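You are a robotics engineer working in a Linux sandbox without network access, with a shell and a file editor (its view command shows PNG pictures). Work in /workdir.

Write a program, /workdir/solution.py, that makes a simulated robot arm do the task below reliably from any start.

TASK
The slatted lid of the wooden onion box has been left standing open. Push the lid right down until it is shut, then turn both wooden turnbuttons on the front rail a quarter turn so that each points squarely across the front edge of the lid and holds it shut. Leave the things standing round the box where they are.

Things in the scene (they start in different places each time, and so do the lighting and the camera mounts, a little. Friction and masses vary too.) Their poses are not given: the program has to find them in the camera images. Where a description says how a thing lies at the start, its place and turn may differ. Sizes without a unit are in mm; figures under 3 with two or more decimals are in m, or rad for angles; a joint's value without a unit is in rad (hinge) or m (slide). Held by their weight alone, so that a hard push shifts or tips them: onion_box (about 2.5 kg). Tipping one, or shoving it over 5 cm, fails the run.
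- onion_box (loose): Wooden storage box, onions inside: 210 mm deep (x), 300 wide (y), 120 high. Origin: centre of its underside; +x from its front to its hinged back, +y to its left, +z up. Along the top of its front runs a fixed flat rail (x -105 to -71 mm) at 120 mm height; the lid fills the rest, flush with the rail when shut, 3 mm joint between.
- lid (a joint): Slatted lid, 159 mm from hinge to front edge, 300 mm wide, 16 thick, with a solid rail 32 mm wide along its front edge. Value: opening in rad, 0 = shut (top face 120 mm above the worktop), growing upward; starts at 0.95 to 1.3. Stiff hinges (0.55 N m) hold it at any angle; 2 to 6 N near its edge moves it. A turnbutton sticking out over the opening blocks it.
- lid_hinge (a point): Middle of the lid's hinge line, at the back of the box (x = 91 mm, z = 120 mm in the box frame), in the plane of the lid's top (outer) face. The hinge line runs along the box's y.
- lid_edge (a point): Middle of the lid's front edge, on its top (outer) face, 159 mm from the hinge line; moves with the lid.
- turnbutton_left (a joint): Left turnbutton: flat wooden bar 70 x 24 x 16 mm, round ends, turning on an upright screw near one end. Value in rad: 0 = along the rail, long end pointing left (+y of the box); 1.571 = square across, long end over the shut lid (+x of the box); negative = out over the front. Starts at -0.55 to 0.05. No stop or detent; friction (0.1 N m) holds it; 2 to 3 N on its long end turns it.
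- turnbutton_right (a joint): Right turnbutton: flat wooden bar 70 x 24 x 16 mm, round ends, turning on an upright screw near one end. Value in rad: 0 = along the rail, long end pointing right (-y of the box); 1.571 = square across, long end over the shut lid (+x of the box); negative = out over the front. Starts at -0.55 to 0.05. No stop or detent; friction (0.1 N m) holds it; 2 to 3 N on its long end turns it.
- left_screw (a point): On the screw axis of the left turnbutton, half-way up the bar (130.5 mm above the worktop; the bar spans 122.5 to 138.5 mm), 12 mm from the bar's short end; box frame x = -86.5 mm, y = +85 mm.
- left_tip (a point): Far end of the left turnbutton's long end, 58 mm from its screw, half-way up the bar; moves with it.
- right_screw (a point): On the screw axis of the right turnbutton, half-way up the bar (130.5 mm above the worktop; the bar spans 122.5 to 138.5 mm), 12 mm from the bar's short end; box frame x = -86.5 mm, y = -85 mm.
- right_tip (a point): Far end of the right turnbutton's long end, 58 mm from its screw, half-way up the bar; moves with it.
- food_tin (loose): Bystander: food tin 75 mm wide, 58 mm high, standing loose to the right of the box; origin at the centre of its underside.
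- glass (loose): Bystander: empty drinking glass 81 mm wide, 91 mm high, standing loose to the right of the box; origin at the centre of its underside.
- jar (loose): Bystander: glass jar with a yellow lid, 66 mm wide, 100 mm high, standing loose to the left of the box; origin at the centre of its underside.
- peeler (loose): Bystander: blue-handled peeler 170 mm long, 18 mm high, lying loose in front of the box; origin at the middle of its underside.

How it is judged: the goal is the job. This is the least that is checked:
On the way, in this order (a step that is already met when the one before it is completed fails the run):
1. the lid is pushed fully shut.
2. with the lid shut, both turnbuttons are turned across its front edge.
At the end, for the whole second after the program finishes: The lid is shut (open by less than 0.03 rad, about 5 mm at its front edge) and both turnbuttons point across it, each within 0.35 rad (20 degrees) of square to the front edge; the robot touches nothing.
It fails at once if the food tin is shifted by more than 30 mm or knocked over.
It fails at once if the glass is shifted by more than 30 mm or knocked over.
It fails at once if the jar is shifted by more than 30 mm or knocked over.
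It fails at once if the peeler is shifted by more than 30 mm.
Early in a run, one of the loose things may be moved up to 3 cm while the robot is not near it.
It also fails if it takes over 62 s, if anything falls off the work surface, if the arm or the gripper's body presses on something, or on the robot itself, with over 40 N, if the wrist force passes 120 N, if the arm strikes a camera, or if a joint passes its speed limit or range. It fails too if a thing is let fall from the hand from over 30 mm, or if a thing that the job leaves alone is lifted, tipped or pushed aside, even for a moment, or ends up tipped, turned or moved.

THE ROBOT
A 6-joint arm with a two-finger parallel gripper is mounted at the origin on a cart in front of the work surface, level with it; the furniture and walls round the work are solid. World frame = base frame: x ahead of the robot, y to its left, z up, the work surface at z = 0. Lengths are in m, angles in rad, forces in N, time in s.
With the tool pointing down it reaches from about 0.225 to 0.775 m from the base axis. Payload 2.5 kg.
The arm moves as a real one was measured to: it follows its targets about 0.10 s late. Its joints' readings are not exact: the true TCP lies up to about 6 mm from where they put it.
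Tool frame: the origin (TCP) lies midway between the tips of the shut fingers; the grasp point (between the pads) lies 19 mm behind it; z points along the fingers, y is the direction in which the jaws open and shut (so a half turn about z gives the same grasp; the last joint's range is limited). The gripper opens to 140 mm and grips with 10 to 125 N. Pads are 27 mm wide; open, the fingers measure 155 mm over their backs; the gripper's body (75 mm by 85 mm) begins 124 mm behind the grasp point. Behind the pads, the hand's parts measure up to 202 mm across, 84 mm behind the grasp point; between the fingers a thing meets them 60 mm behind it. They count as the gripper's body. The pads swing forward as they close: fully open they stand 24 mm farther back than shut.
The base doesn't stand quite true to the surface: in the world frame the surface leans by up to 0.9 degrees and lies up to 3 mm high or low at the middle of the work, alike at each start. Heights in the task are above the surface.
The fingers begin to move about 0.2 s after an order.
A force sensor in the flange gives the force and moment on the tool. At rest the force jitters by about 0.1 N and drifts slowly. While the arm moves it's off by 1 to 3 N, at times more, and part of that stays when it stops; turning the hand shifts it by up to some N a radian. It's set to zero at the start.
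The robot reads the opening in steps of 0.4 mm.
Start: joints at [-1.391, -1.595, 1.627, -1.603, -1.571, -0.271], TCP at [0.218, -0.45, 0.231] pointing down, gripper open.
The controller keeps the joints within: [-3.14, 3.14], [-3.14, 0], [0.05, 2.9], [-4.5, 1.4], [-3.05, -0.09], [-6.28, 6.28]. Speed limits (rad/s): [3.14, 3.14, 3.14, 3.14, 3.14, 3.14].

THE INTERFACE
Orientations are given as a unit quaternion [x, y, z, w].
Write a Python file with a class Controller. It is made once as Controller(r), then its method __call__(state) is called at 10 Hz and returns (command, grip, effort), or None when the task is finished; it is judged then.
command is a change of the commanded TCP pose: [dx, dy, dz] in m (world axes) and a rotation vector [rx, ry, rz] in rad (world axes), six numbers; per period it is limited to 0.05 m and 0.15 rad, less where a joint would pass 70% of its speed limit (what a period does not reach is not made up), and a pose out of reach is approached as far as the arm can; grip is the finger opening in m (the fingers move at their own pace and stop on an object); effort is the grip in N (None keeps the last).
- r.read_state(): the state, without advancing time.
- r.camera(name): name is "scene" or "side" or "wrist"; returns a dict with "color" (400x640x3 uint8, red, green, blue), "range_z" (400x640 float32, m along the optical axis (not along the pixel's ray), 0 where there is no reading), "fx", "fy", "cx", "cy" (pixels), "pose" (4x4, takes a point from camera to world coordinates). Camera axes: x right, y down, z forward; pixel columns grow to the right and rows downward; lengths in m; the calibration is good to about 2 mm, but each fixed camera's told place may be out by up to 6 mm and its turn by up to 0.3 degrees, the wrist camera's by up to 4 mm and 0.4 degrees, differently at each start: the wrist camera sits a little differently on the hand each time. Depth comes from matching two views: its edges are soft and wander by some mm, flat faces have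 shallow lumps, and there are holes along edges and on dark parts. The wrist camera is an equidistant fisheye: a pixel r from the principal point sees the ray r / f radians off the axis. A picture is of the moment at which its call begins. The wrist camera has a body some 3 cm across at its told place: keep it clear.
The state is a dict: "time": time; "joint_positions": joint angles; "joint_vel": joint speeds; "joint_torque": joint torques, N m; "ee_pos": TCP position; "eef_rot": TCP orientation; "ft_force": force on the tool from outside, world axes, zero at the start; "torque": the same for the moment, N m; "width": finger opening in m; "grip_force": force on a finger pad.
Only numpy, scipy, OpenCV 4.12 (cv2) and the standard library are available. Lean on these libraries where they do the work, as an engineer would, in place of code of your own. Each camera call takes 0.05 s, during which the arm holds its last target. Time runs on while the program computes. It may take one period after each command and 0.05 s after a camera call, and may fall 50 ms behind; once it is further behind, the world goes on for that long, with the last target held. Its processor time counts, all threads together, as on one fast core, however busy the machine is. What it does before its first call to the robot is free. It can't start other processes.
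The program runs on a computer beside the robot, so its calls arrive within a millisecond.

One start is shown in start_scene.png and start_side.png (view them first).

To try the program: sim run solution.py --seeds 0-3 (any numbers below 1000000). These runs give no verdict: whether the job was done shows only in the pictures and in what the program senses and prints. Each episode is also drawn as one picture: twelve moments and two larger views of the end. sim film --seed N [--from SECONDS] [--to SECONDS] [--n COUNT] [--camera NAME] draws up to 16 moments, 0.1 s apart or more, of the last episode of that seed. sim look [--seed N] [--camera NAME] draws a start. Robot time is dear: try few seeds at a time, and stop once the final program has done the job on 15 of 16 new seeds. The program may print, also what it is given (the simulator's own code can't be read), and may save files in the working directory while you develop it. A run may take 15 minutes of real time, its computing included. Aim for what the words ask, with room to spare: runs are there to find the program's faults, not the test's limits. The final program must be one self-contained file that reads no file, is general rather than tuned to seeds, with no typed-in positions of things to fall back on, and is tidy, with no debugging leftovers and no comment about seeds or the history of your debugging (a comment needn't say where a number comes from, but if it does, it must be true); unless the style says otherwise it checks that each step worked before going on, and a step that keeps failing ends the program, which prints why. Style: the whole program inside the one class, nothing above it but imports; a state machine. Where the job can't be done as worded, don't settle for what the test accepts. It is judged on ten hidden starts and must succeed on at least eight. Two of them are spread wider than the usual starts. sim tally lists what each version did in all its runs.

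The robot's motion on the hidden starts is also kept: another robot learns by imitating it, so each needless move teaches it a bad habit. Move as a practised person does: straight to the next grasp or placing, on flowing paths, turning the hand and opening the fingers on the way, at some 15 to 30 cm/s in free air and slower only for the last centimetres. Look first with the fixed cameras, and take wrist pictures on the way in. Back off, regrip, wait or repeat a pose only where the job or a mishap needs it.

View /workdir/start_scene.png

View /workdir/start_side.png

```bash
cd /workdir; ls -la; sim --help; sim run --help; sim look --help; sim film --help; python3 -c "import numpy, scipy, cv2; print(cv2.__version__)"; python3 -c "import matplotlib"; nproc
```

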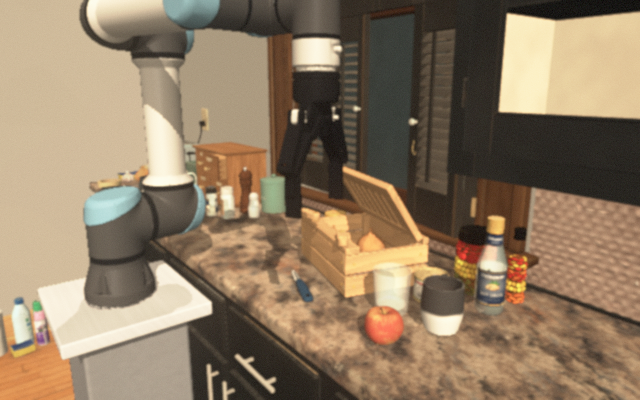

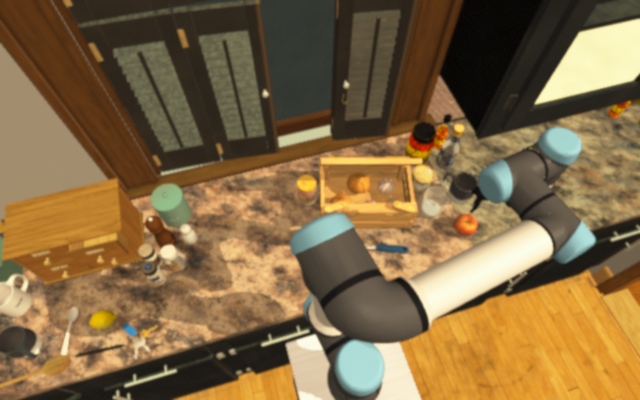

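```text
total 740
drwxr-xr-x  3 agent agent   4096 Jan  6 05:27 .
drwxr-xr-x 23 root  root    4096 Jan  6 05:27 ..
drwxr-xr-x  2 agent agent   4096 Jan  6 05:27 pics
-rw-r--r--  1 agent agent 396832 Jan  1  1970 start_scene.png
-rw-r--r--  1 agent agent 346697 Jan  1  1970 start_side.png
usage: sim [-h] {run,look,film,tally} ...

positional arguments:
  {run,look,film,tally}

options:
  -h, --help            show this help message and exit
usage: sim run [-h] [--seeds SEEDS] [--film] program

positional arguments:
  program

options:
  -h, --help     show this help message and exit
  --seeds SEEDS
  --film
usage: sim look [-h] [--seed SEED] [--camera CAMERA]

options:
  -h, --help       show this help message and exit
  --seed SEED
  --camera CAMERA
usage: sim film [-h] [--seed SEED] [--from START] [--to STOP] [--n N]
                [--camera CAMERA]

options:
  -h, --help       show this help message and exit
  --seed SEED
  --from START
  --to STOP
  --n N
  --camera CAMERA
4.12.0
4
Traceback (most recent call last):
  File "<string>", line 1, in <module>
    import matplotlib
ModuleNotFoundError: No module named 'matplotlib'
```

```bash
cd /workdir; mkdir -p data; cat > grab.py <<'E'
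import numpy as np, pickle, time, os
class Controller:
    def __init__(s,r):
        s.r=r
    def __call__(s,st):
        d={n:s.r.camera(n) for n in("scene","side","wrist")}
        d['st']=st
        k=len([f for f in os.listdir('data') if f.startswith('g')])
        pickle.dump(d,open('data/g%d.pkl'%k,'wb'))
        np.set_printoptions(precision=4,suppress=True)
        if k==0:
            print(st)
            for n in("scene","side","wrist"): print(n,{a:b for a,b in d[n].items() if a not in('color','range_z')})
        return None
E
sim run grab.py --seeds 0-5; ls data pics; sim tally
```

```text
seed 0: ran (1.45 s)
  peaks (forces smoothed over 0.04 s; joint_speed as a share of its limit): {'wrist_N': 0.04, 'joint_speed': 0.0}
seed 1: ran (1.45 s)
  peaks (forces smoothed over 0.04 s; joint_speed as a share of its limit): {'wrist_N': 0.04, 'joint_speed': 0.0}
seed 2: ran (1.45 s)
  peaks (forces smoothed over 0.04 s; joint_speed as a share of its limit): {'wrist_N': 0.04, 'joint_speed': 0.0}
  printed:
    {'time': 0.0, 'joint_positions': array([-1.3913, -1.5945,  1.6272, -1.6035, -1.5708, -0.2713]), 'joint_vel': array([-0.0007, -0.0014,  0.0013,  0.0009,  0.0014, -0.002 ]), 'joint_torque': array([ -0.2248, -22.5317, -23.7238,  -2.6889,  -0.0326,  -0.0233]), 'ee_pos': array([ 0.2179, -0.45  ,  0.2312]), 'eef_rot': array([ 0.8473, -0.5312, -0.    ,  0.    ]), 'ft_force': array([0., 0., 0.]), 'torque': array([-0.0002,  0.0016,  0.0012]), 'grip_force': 0.0, 'width': 0.13986}
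    scene {'fx': 468.27928609706026, 'fy': 468.27928609706026, 'cx': 315.81890774617074, 'cy': 194.28963685935932, 'pose': array([[ 0.809 , -0.1262,  0.5741, -0.2332],
           [-0.5877, -0.1946,  0.7854, -1.0812],
           [ 0.0126, -0.9727, -0.2316,  0.4669],
           [ 0.    ,  0.    ,  0.    ,  1.    ]])}
    side {'fx': 426.9624460045136, 'fy': 426.9624460045136, 'cx': 313.62076018388404, 'cy': 197.26790080958023, 'pose': array([[-0.2685, -0.8115,  0.5191, -0.1533],
           [-0.9631,  0.2375, -0.1267,  0.1324],
           [-0.0205, -0.5339, -0.8453,  1.3002],
           [ 0.    ,  0.    ,  0.    ,  1.    ]])}
    wrist {'fx': 309.70691628693146, 'fy': 309.70691628693146, 'cx': 316.1465209801705, 'cy': 196.86251010867073, 'pose': array([[-0.8998, -0.4255, -0.0961,  0.2428],
           [-0.4362,  0.8775,  0.1994, -0.519 ],
           [-0.0005,  0.2214, -0.9752,  0.4552],
           [ 0.    ,  0.    ,  0.    ,  1.    ]])}
seed 3: ran (1.45 s)
  peaks (forces smoothed over 0.04 s; joint_speed as a share of its limit): {'wrist_N': 0.04, 'joint_speed': 0.0}
seed 4: ran (1.45 s)
  peaks (forces smoothed over 0.04 s; joint_speed as a share of its limit): {'wrist_N': 0.04, 'joint_speed': 0.0}
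seed 5: ran (1.45 s)
  peaks (forces smoothed over 0.04 s; joint_speed as a share of its limit): {'wrist_N': 0.04, 'joint_speed': 0.0}
6 run
data:
g0.pkl
g1.pkl
g2.pkl
g3.pkl
g4.pkl
g5.pkl

pics:
version 1, grab.py: 6 runs, on seeds 0-5; peak wrist force 0 N, highest fall 0 mm, largest shift of a thing to be left alone 0 mm
The program as it stands hasn't run.
```

```bash
cd /workdir; cat > v.py <<'E'
import numpy as np,pickle,cv2
def cloud(c,fish=False):
    z=c['range_z'];v,u=np.mgrid[:400,:640]
    x=(u-c['cx'])/c['fx'];y=(v-c['cy'])/c['fy']
    if fish:
        r=np.hypot(x,y)+1e-9;k=np.tan(np.minimum(r,1.5))/r;x=x*k;y=y*k
    P=np.stack([x*z,y*z,z],-1)@c['pose'][:3,:3].T+c['pose'][:3,3]
    return P[z>0],c['color'][z>0]
def top(P,C,ax=(0,1),lo=(0.1,-.5),n=(400,500),s=500):
    im=np.zeros((n[0],n[1],3),np.uint8);h=im.copy()
    o=np.argsort(P[:,2]);P=P[o];C=C[o]
    i=n[0]-1-((P[:,0]-lo[0])*s).astype(int);j=n[1]-1-((P[:,1]-lo[1])*s).astype(int)
    m=(i>=0)&(i<n[0])&(j>=0)&(j<n[1])&(P[:,2]<.33)
    im[i[m],j[m]]=C[m][:,::-1]
    h[i[m],j[m]]=cv2.applyColorMap(np.clip(P[m,2]/.3*255,0,255).astype(np.uint8)[:,None],cv2.COLORMAP_TURBO)[:,0]
    return im,h
if __name__=='__main__':
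    rows=[];r2=[]
    for k in range(6):
        d=pickle.load(open(f'data/g{k}.pkl','rb'))
        rows.append(np.hstack([d[n]['color'][...,::-1] for n in('scene','side','wrist')]))
        a=[cloud(d[n]) for n in('scene','side')]
        r2.append(np.hstack(top(*a[0])+top(*a[1])))
    cv2.imwrite('a.png',np.vstack(rows[:4]));cv2.imwrite('b.png',np.vstack(r2[:4]))
E
python3 v.py
```

View /workdir/a.png

View /workdir/b.png

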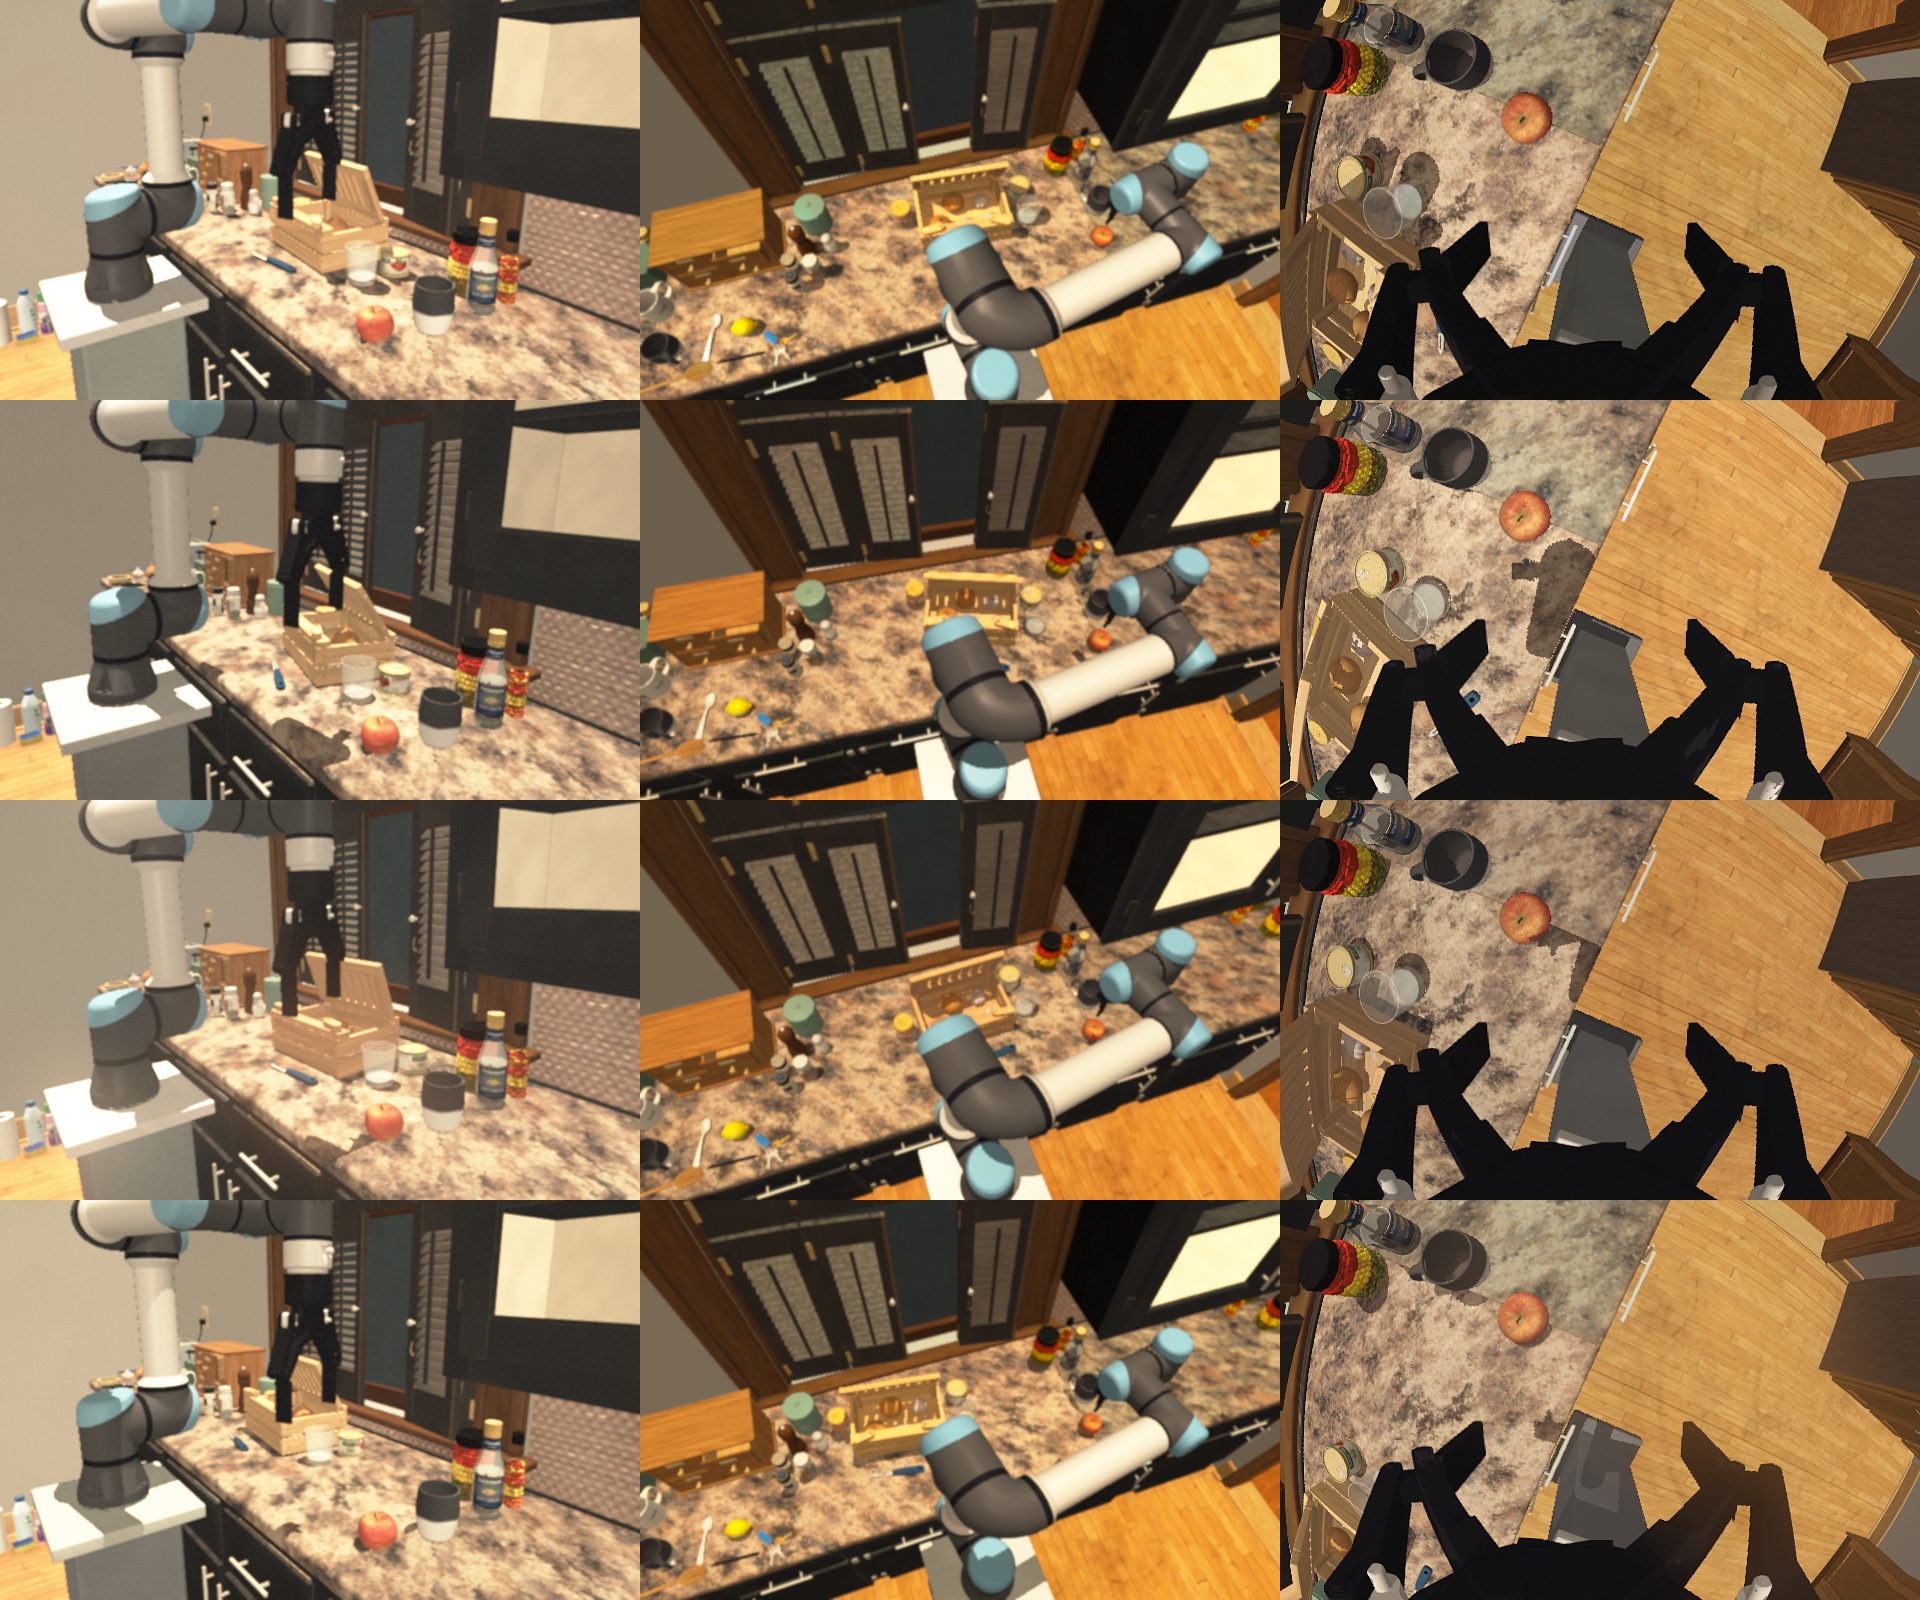

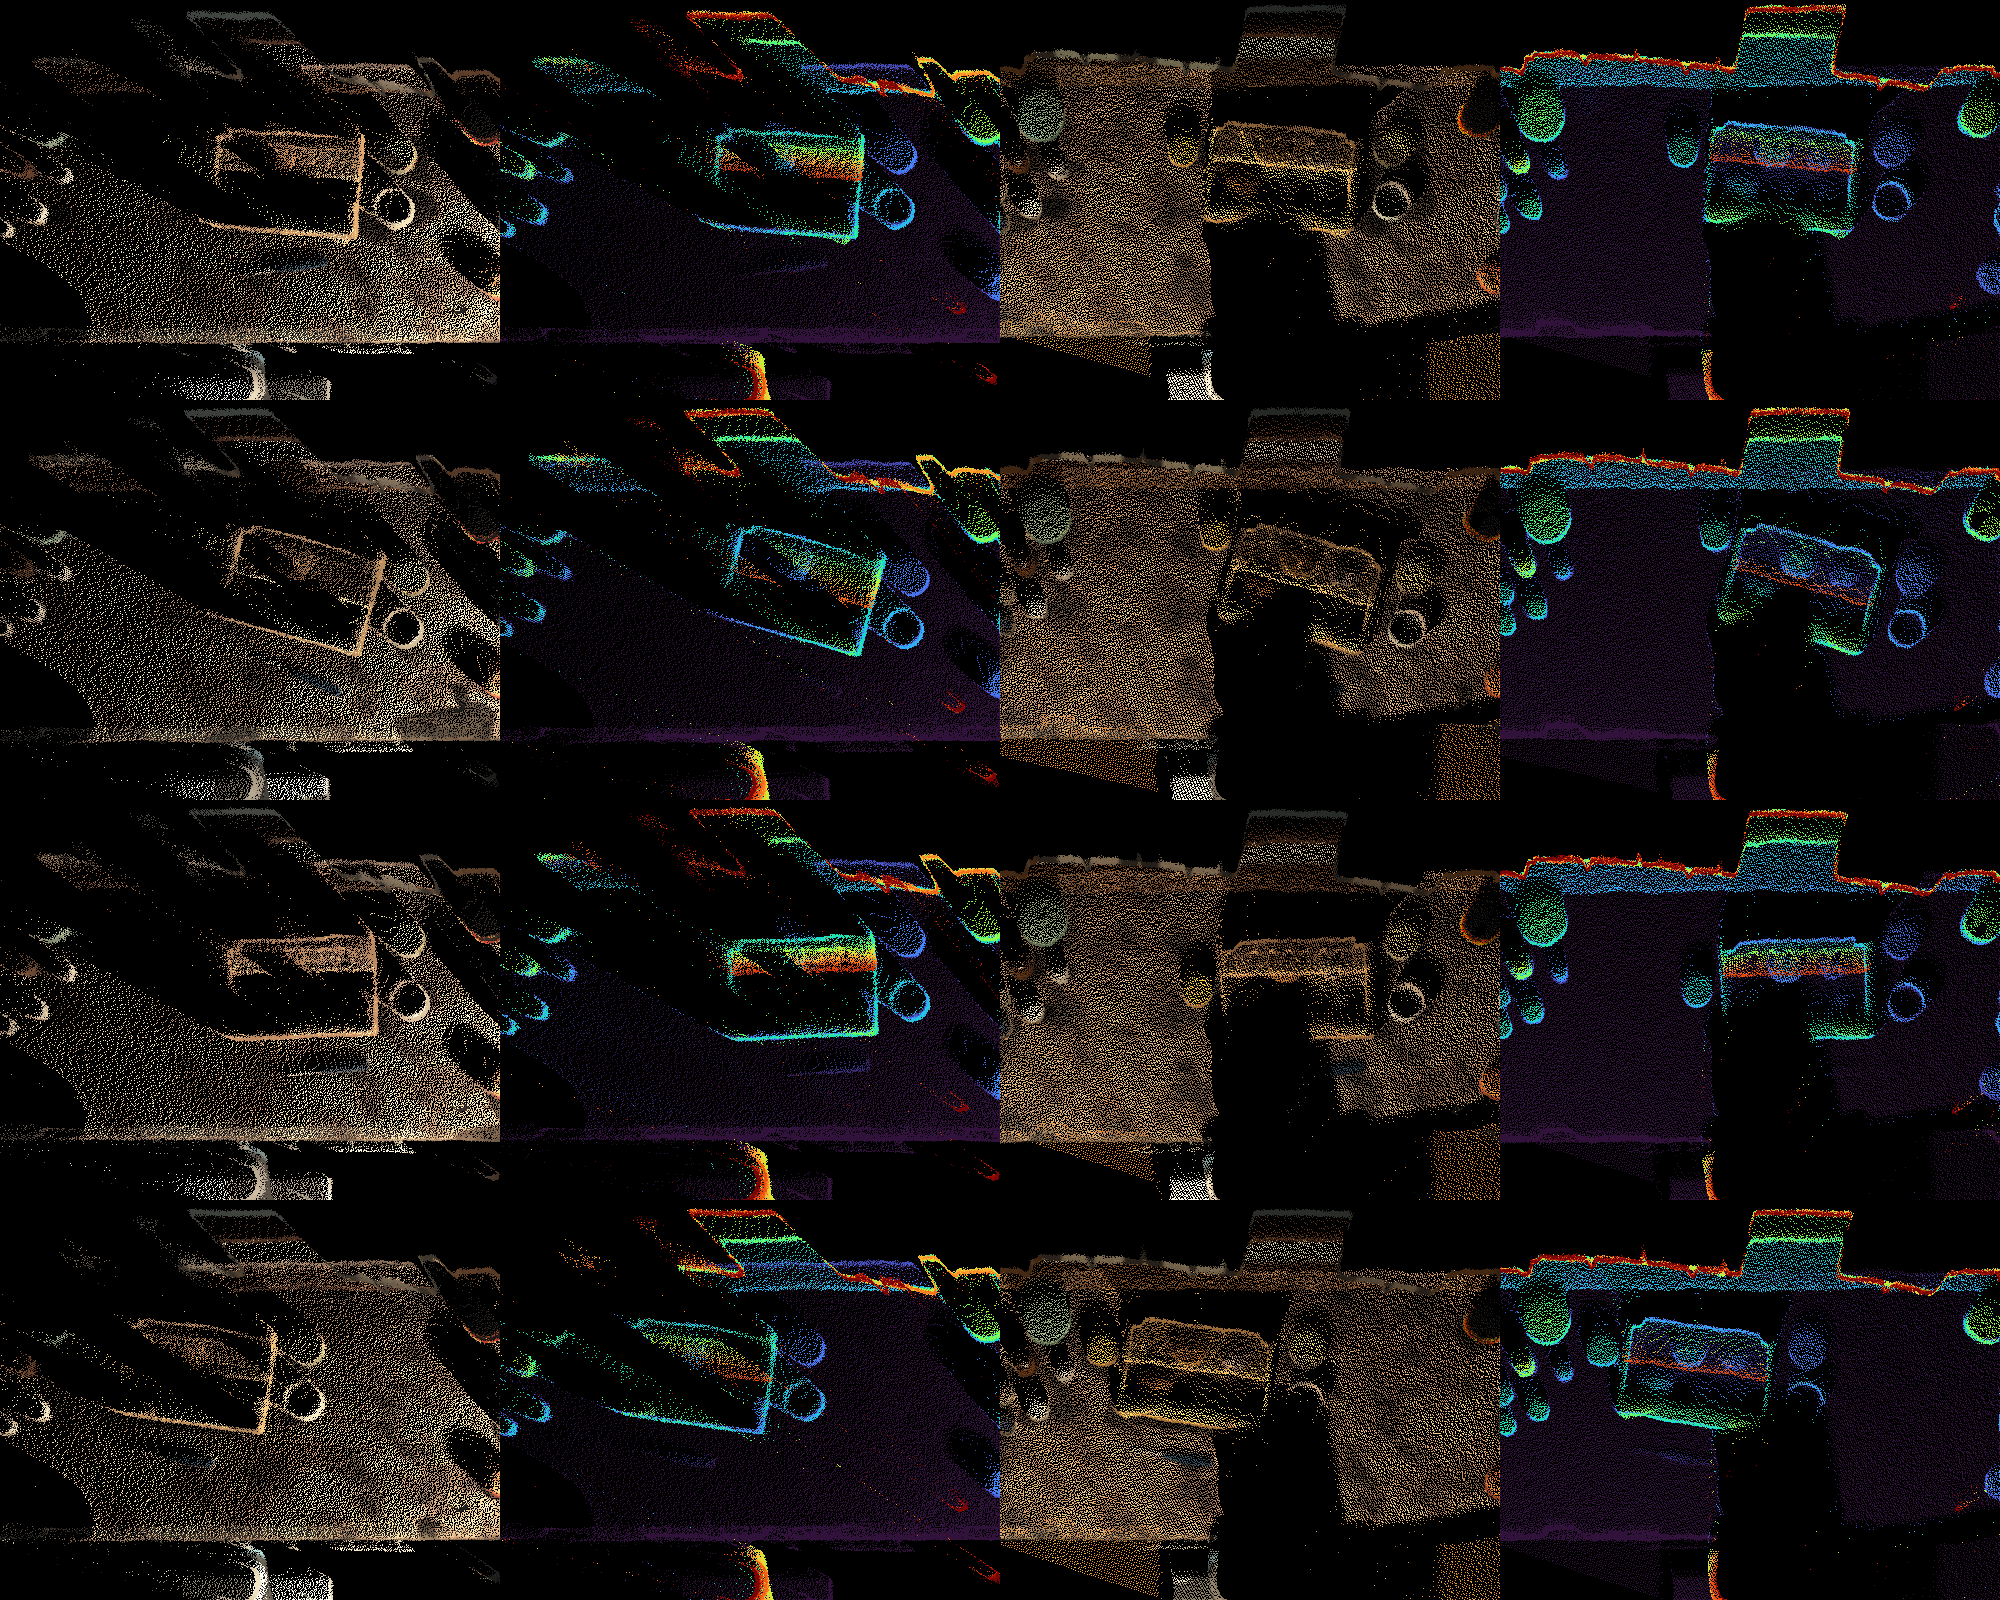

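```bash
cd /workdir; cat > w.py <<'E'
from v import *
np.set_printoptions(precision=3,suppress=True,linewidth=200)
d=pickle.load(open('data/g0.pkl','rb'))
P=np.vstack([cloud(d[n])[0] for n in('scene','side')])
ys=np.arange(-.7,.5,.1);print(ys)
for z in np.arange(.2,1.0,.1):
    r=[]
    for y in ys:
        m=(P[:,2]>z)&(P[:,2]<z+.1)&(P[:,1]>y)&(P[:,1]<y+.1)&(P[:,0]>.4)
        r.append(np.percentile(P[m,0],1) if m.sum()>10 else np.nan)
    print(round(z,1),np.array(r))
for k in range(6):
  d=pickle.load(open(f'data/g{k}.pkl','rb'))
  for n in('scene','side'):
    P=cloud(d[n])[0];m=(abs(P[:,2])<.02)&(P[:,0]>.27)&(P[:,0]<.7)&(abs(P[:,1])<.5);Q=P[m]
    for i in range(4):
        A=np.c_[Q[:,0]-.5,Q[:,1],np.ones(len(Q))];c=np.linalg.lstsq(A,Q[:,2],rcond=None)[0];e=A@c-Q[:,2];Q=Q[abs(e)<2*e.std()]
    print(k,n,c*1000,e.std()*1000)
d=pickle.load(open('data/g1.pkl','rb'))
cv2.imwrite('a.png',np.hstack([cv2.resize(d['scene']['color'][150:310,260:440,::-1],None,fx=4,fy=4,interpolation=cv2.INTER_CUBIC),cv2.resize(d['side']['color'][130:290,240:420,::-1],None,fx=4,fy=4,interpolation=cv2.INTER_CUBIC)]))
E
python3 w.py
```

View /workdir/a.png

```text
[-0.7 -0.6 -0.5 -0.4 -0.3 -0.2 -0.1 -0.   0.1  0.2  0.3  0.4]
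0.2 [0.478 0.489 0.575 0.698 0.541 0.542 0.56  0.56  0.738 0.774 0.759 0.751]
0.3 [0.444 0.445 0.503 0.659 0.708 0.724 0.846 0.738 0.745 0.775 0.769 0.736]
0.4 [0.443 0.443 0.497 0.654 0.706 0.734 0.845 0.743 0.744 0.772 0.768 0.741]
0.5 [0.442 0.443 0.501 0.701 0.707 0.732 0.845 0.741 0.741 0.77  0.766 0.742]
0.6 [0.451 0.451 0.743 0.699 0.715 0.731 0.762 0.742 0.749 0.77  0.777 0.745]
0.7 [0.45  0.45    nan   nan   nan   nan 0.764 0.766 0.768 0.776 0.779 0.745]
0.8 [  nan   nan   nan   nan   nan   nan   nan   nan   nan   nan   nan 0.743]
0.9 [nan nan nan nan nan nan nan nan nan nan nan nan]
0 scene [17.428  5.349  0.329] 1.5634293053696806
0 side [14.546  6.003 -4.135] 2.8270595400838
1 scene [15.585 -2.359 -6.954] 1.5751196836309058
1 side [14.591 -3.824 -2.552] 2.7162305802388067
2 scene [6.84  7.168 2.632] 1.5057461985927378
2 side [  9.301   3.762 -10.818] 2.7984655954894104
3 scene [14.124  4.699 -0.941] 1.4463943548457217
3 side [12.357  1.472 -3.233] 2.876518469577013
4 scene [10.337  2.114 -4.476] 1.5680531821129893
4 side [12.205  4.719 -0.153] 2.7036966940781486
5 scene [ 8.024  3.003 -1.834] 1.4117088516251708
5 side [  9.744   5.28  -10.127] 2.8471412667986846
```

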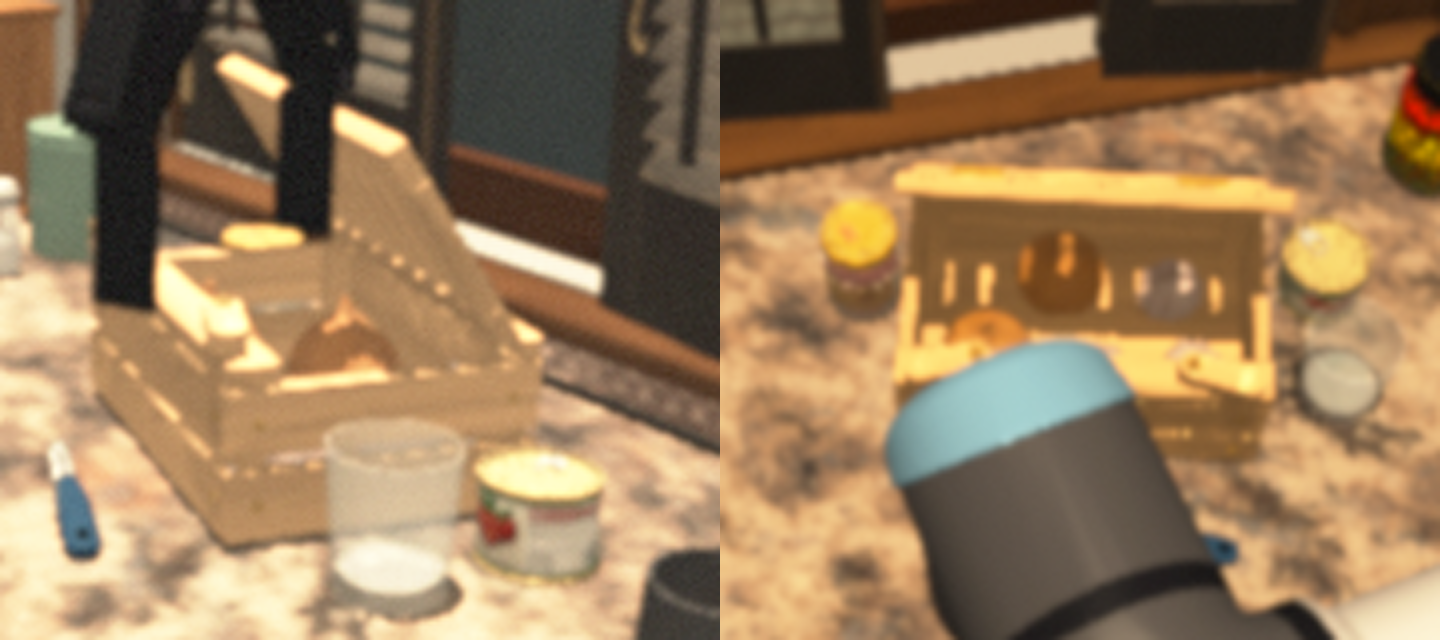

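```bash
cd /workdir; cat > solution.py <<'E'
import cv2
import numpy as np
from scipy.interpolate import BSpline
from scipy.optimize import least_squares
from scipy.spatial.transform import Rotation, Slerp


class Controller:
    """Shuts the lid of the onion box and turns both turnbuttons across it.

    The shut fingertips do all the pushing. Strokes are planned in the box
    frame, so a fresh picture of the box corrects a stroke that is under way.
    """

    PERIOD = 0.1

    # The box, in its own frame.
    HALF_DEPTH, HALF_WIDTH, TOP = 0.105, 0.150, 0.120
    RAIL_BACK = -0.071
    WALL = 0.012
    HINGE = np.array([0.091, 0.0, 0.120])
    LID_LENGTH, LID_THICKNESS = 0.159, 0.016
    SCREW_X, SCREW_Y = -0.0865, 0.085
    BAR_LENGTH, BAR_RADIUS, BAR_TOP = 0.058, 0.012, 0.1385
    SIDES = {"right": -1, "left": 1}

    def __init__(self, r):
        self.r = r
        self.lean = Rotation.identity()

    # ------------------------------------------------------------ perception

    def cloud(self, name, stride=1):
        """World points seen by a camera, and the camera's place."""
        shot = self.r.camera(name)
        depth = shot["range_z"][::stride, ::stride]
        row, col = np.nonzero(depth > 0)
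        x = (col * stride - shot["cx"]) / shot["fx"]
        y = (row * stride - shot["cy"]) / shot["fy"]
        if name == "wrist":
            off_axis = np.clip(np.hypot(x, y), 1e-6, 1.5)
            stretch = np.tan(off_axis) / off_axis
            x, y = x * stretch, y * stretch
        z = depth[row, col]
        pose = shot["pose"]
        return np.stack([x * z, y * z, z], 1) @ pose[:3, :3].T + pose[:3, 3], pose[:3, 3]

    @staticmethod
    def thin(points, count):
        """An even selection of at most count points."""
        return points[np.linspace(0, len(points) - 1, min(count, len(points))).astype(int)]

    def worktop(self, points):
        """Coefficients (a, b, c) of the worktop's plane z = a x + b y + c."""
        flat = self.thin(points[np.abs(points[:, 2]) < 0.025], 1500)
        terms = np.c_[flat[:, :2], np.ones(len(flat))]
        return least_squares(lambda c: terms @ c - flat[:, 2], np.zeros(3), lambda c: terms,
                             loss="cauchy", f_scale=0.003).x

    def search_box(self, points):
        """Rough x, y, yaw and lid angle, by matching the outlines of the walls
        and of the lid against horizontal slices of points (z above the worktop)."""
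        cell, half = 0.01, 24
        corner, shape = np.array([0.0, -0.8]), (110, 160)
        slices = [(0.04, 0.125), (0.165, 0.195), (0.22, 0.25)]
        maps = []
        for low, high in slices:
            inside = points[(points[:, 2] > low) & (points[:, 2] < high)]
            i, j = np.round((inside[:, :2] - corner) / cell).astype(int).T
            grid = np.zeros(shape, np.float32)
            np.add.at(grid, (i, j), 1 / 3)
            maps.append(np.minimum(grid, 1))
        u, v = np.mgrid[-half:half + 1, -half:half + 1] * cell

        def ridge(distance):
            """Rewards points on an outline and penalises points beside it."""
            return (np.exp(-(distance / 0.012) ** 2)
                    - 0.3 * np.exp(-(distance / 0.035) ** 2)).astype(np.float32)

        best = (-np.inf, None)
        for yaw in np.arange(-0.8, 0.81, 0.08):
            x = u * np.cos(yaw) + v * np.sin(yaw)
            y = v * np.cos(yaw) - u * np.sin(yaw)
            beyond = np.abs(y) - self.HALF_WIDTH
            outline = np.maximum(np.abs(x) - self.HALF_DEPTH, beyond) + self.WALL / 2
            walls = cv2.filter2D(maps[0], -1, ridge(outline))
            for lid in (1.0, 1.22):
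                score = walls.copy()
                for grid, heights in zip(maps[1:], slices[1:]):
                    line = (self.HINGE[0] - (np.mean(heights) - self.TOP) / np.tan(lid)
                            - self.LID_THICKNESS / np.sin(lid))
                    score += cv2.filter2D(grid, -1, ridge(np.hypot(x - line, np.maximum(beyond, 0))))
                _, peak, _, (j, i) = cv2.minMaxLoc(score)
                if peak > best[0]:
                    best = (peak, (*(corner + cell * np.array([i, j])), yaw, lid))
        return best[1]

    def box_rotation(self, box):
        """Rotation from the box frame to the world; box is (x, y, z, yaw)."""
        return self.lean * Rotation.from_rotvec([0, 0, box[3]])

    def to_box(self, points, box):
        return (points - box[:3]) @ self.box_rotation(box).as_matrix()

    def to_lid(self, local, lid):
        """Box-frame points in the lid's frame, which starts at the hinge."""
        c, s = np.cos(lid), np.sin(lid)
        return (local - self.HINGE) @ np.array([[c, 0, s], [0, 1, 0], [-s, 0, c]])

    def visible_faces(self, eye, lid):
        """Corners of the faces of the body and of the lid that are turned to the eye."""
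        d, w, t = self.HALF_DEPTH, self.HALF_WIDTH, self.WALL
        rim = self.TOP - self.LID_THICKNESS
        body = [((-d, -w, 0), (t - d, w, rim)), ((d - t, -w, 0), (d, w, rim)),
                ((-d, -w, 0), (d, t - w, rim)), ((-d, w - t, 0), (d, w, rim)),
                ((-d, -w, rim), (self.RAIL_BACK, w, self.TOP)),
                ((self.HINGE[0], -w, rim), (d, w, self.TOP))]
        cover = [((-self.LID_LENGTH, -w, -self.LID_THICKNESS), (0, w, 0))]
        groups = []
        for blocks, place in ((body, eye), (cover, self.to_lid(eye, lid))):
            faces = []
            for block in np.array(blocks, np.float32):
                for axis in range(3):
                    if not block[0, axis] <= place[axis] <= block[1, axis]:
                        face = block.copy()
                        face[:, axis] = block[int(place[axis] > block[1, axis]), axis]
                        faces.append(face)
            groups.append(np.array(faces))
        return groups

    def misfit(self, points, faces, estimate):
        """Distance of each point from the box's faces; estimate is (x, y, z, yaw, lid)."""
        local = self.to_box(points, estimate[:4])
        nearest = np.inf
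        for p, group in zip((local, self.to_lid(local, estimate[4])), faces):
            square = sum((p[:, k] - np.clip(p[:, k], group[:, :1, k], group[:, 1:, k])) ** 2
                         for k in range(3))
            nearest = np.minimum(nearest, square.min(0))
        return np.sqrt(nearest)

    def fit_box(self, views, estimate, gate, noise, count=700):
        """Refines an estimate on the points within gate of it. Returns the new
        estimate and the share of those points that lie on the box."""
        chosen = []
        for points, eye in views:
            local = self.to_box(points, estimate[:4])
            near = ((np.abs(local[:, 0]) < self.HALF_DEPTH + gate)
                    & (np.abs(local[:, 1]) < self.HALF_WIDTH + gate)
                    & (local[:, 2] > 0.03) & (local[:, 2] < self.TOP + self.LID_LENGTH + gate))
            points = self.thin(points[near], 2 * count)
            faces = self.visible_faces(self.to_box(eye, estimate[:4]), estimate[4])
            chosen.append((self.thin(points[self.misfit(points, faces, estimate) < gate], count), faces))
        if sum(len(points) for points, _ in chosen) < 200:
            return estimate, 0.0
        fit = least_squares(lambda e: np.concatenate([self.misfit(p, f, e) for p, f in chosen]),
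                            estimate, x_scale=[1, 1, 1, 7, 7], loss="soft_l1", f_scale=noise,
                            ftol=1e-3, max_nfev=12)
        return fit.x, np.mean(fit.fun < 2 * noise)

    def locate(self):
        """Finds the box and its lid with the fixed cameras."""
        views, planes = [], []
        for name in ("scene", "side"):
            points, eye = self.cloud(name, 2)
            x, y, z = points.T
            points = points[(x > 0.25) & (x < 0.85) & (np.abs(y) < 0.6) & (z > -0.03) & (z < 0.32)]
            views.append((points, eye))
            planes.append(self.worktop(points))
        mean = np.mean(planes, 0)
        self.lean = Rotation.from_rotvec([mean[1], -mean[0], 0])
        levelled = []
        for (points, _), plane in zip(views, planes):
            terms = np.c_[points[:, :2], np.ones(len(points))]
            points[:, 2] -= terms @ (plane - mean)
            levelled.append(np.c_[points[:, :2], points[:, 2] - terms @ mean])
        x, y, yaw, lid = self.search_box(np.vstack(levelled))
        estimate = np.array([x, y, mean @ [x, y, 1], yaw, lid])
        self.rough = estimate
        for gate in (0.025, 0.012):
            estimate, share = self.fit_box(views, estimate, gate, 0.003)
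        return estimate, share
E
cat > t.py <<'E'
from v import *
import time,sys,glob
from solution import Controller
np.set_printoptions(precision=4,suppress=True,linewidth=200)
class R:
    def __init__(s,d):s.d=d
    def camera(s,n):return s.d[n]
def proj(c,P,fish=False):
    q=(P-c['pose'][:3,3])@c['pose'][:3,:3];x=q[:,:2]/q[:,2:]
    if fish:
        r=np.linalg.norm(x,axis=1,keepdims=True);x=x/r*np.arctan(r)
    return x*[c['fx'],c['fy']]+[c['cx'],c['cy']]
def draw(C,c,e,fish=False,s=3,btn=None):
    im=cv2.resize(c['color'][...,::-1],None,fx=s,fy=s,interpolation=cv2.INTER_CUBIC)
    ex,ez=.091-.159*np.cos(e[4]),.12+.159*np.sin(e[4])
    L=[[(-.105,-.15,.12),(-.105,.15,.12),(-.071,.15,.12),(-.071,-.15,.12),(-.105,-.15,.12),(-.105,-.15,0),(.105,-.15,0),(.105,-.15,.12)],[(.091,-.15,.12),(ex,-.15,ez),(ex,.15,ez),(.091,.15,.12)]]
    for sg,a in (btn or {}).items():
        o=np.array([-.0865,sg*.085,.1385]);d=np.array([np.sin(a),sg*np.cos(a),0]);n=np.array([np.cos(a),-sg*np.sin(a),0])
        L.append([o-.012*d+.012*n,o+.058*d+.012*n,o+.058*d-.012*n,o-.012*d-.012*n,o-.012*d+.012*n])
    for l in L:
        l=np.array(l);l=np.vstack([np.linspace(a,b,12) for a,b in zip(l,l[1:])])
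        p=proj(c,C.box_rotation(e).apply(l)+e[:3],fish)
        cv2.polylines(im,[((p+.5)*s-.5).round().astype(np.int32)],False,(255,0,0),1)
    return im,proj(c,e[None,:3]+[0,0,.12],fish)[0]*s
if __name__=='__main__':
  T=[]
  for k in range(6):
    d=pickle.load(open(f'data/g{k}.pkl','rb'));C=Controller(R(d));t=time.process_time()
    e,s=C.locate();print(k,C.rough,e,s,time.process_time()-t)
    for n in('scene','side'):
        im,c=draw(C,d[n],e);T.append(cv2.getRectSubPix(im,(480,440),tuple(c)))
  cv2.imwrite('a.png',np.vstack([np.hstack(T[i:i+4]) for i in(0,4,8)]))
E
OMP_NUM_THREADS=1 OPENBLAS_NUM_THREADS=1 python3 t.py
```

View /workdir/a.png

```text
0 [ 0.54   -0.07   -0.0013 -0.08    1.22  ] [ 0.5447 -0.0682  0.0085 -0.1037  1.203 ] 0.615 0.13077318000000004
1 [ 0.53   -0.1    -0.0036 -0.24    1.    ] [ 0.5318 -0.0999 -0.0043 -0.2635  1.0341] 0.8449111470113085 0.12267276399999999
2 [ 0.53  -0.1   -0.004  0.08   1.22 ] [ 0.5296 -0.0976 -0.0012  0.0409  1.256 ] 0.8557142857142858 0.12178944299999994
3 [ 0.55    0.11   -0.0007 -0.16    1.22  ] [ 0.5578  0.1097 -0.0025 -0.1452  1.0911] 0.885 0.11750643000000005
4 [ 0.5    0.02  -0.002  0.08   1.   ] [ 0.5046  0.0269 -0.002   0.0815  0.9651] 0.8699324324324325 0.12213376400000009
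5 [ 0.54   -0.09   -0.0052 -0.32    1.22  ] [ 0.549  -0.0846 -0.0001 -0.2975  1.1923] 0.7785714285714286 0.118601811
```

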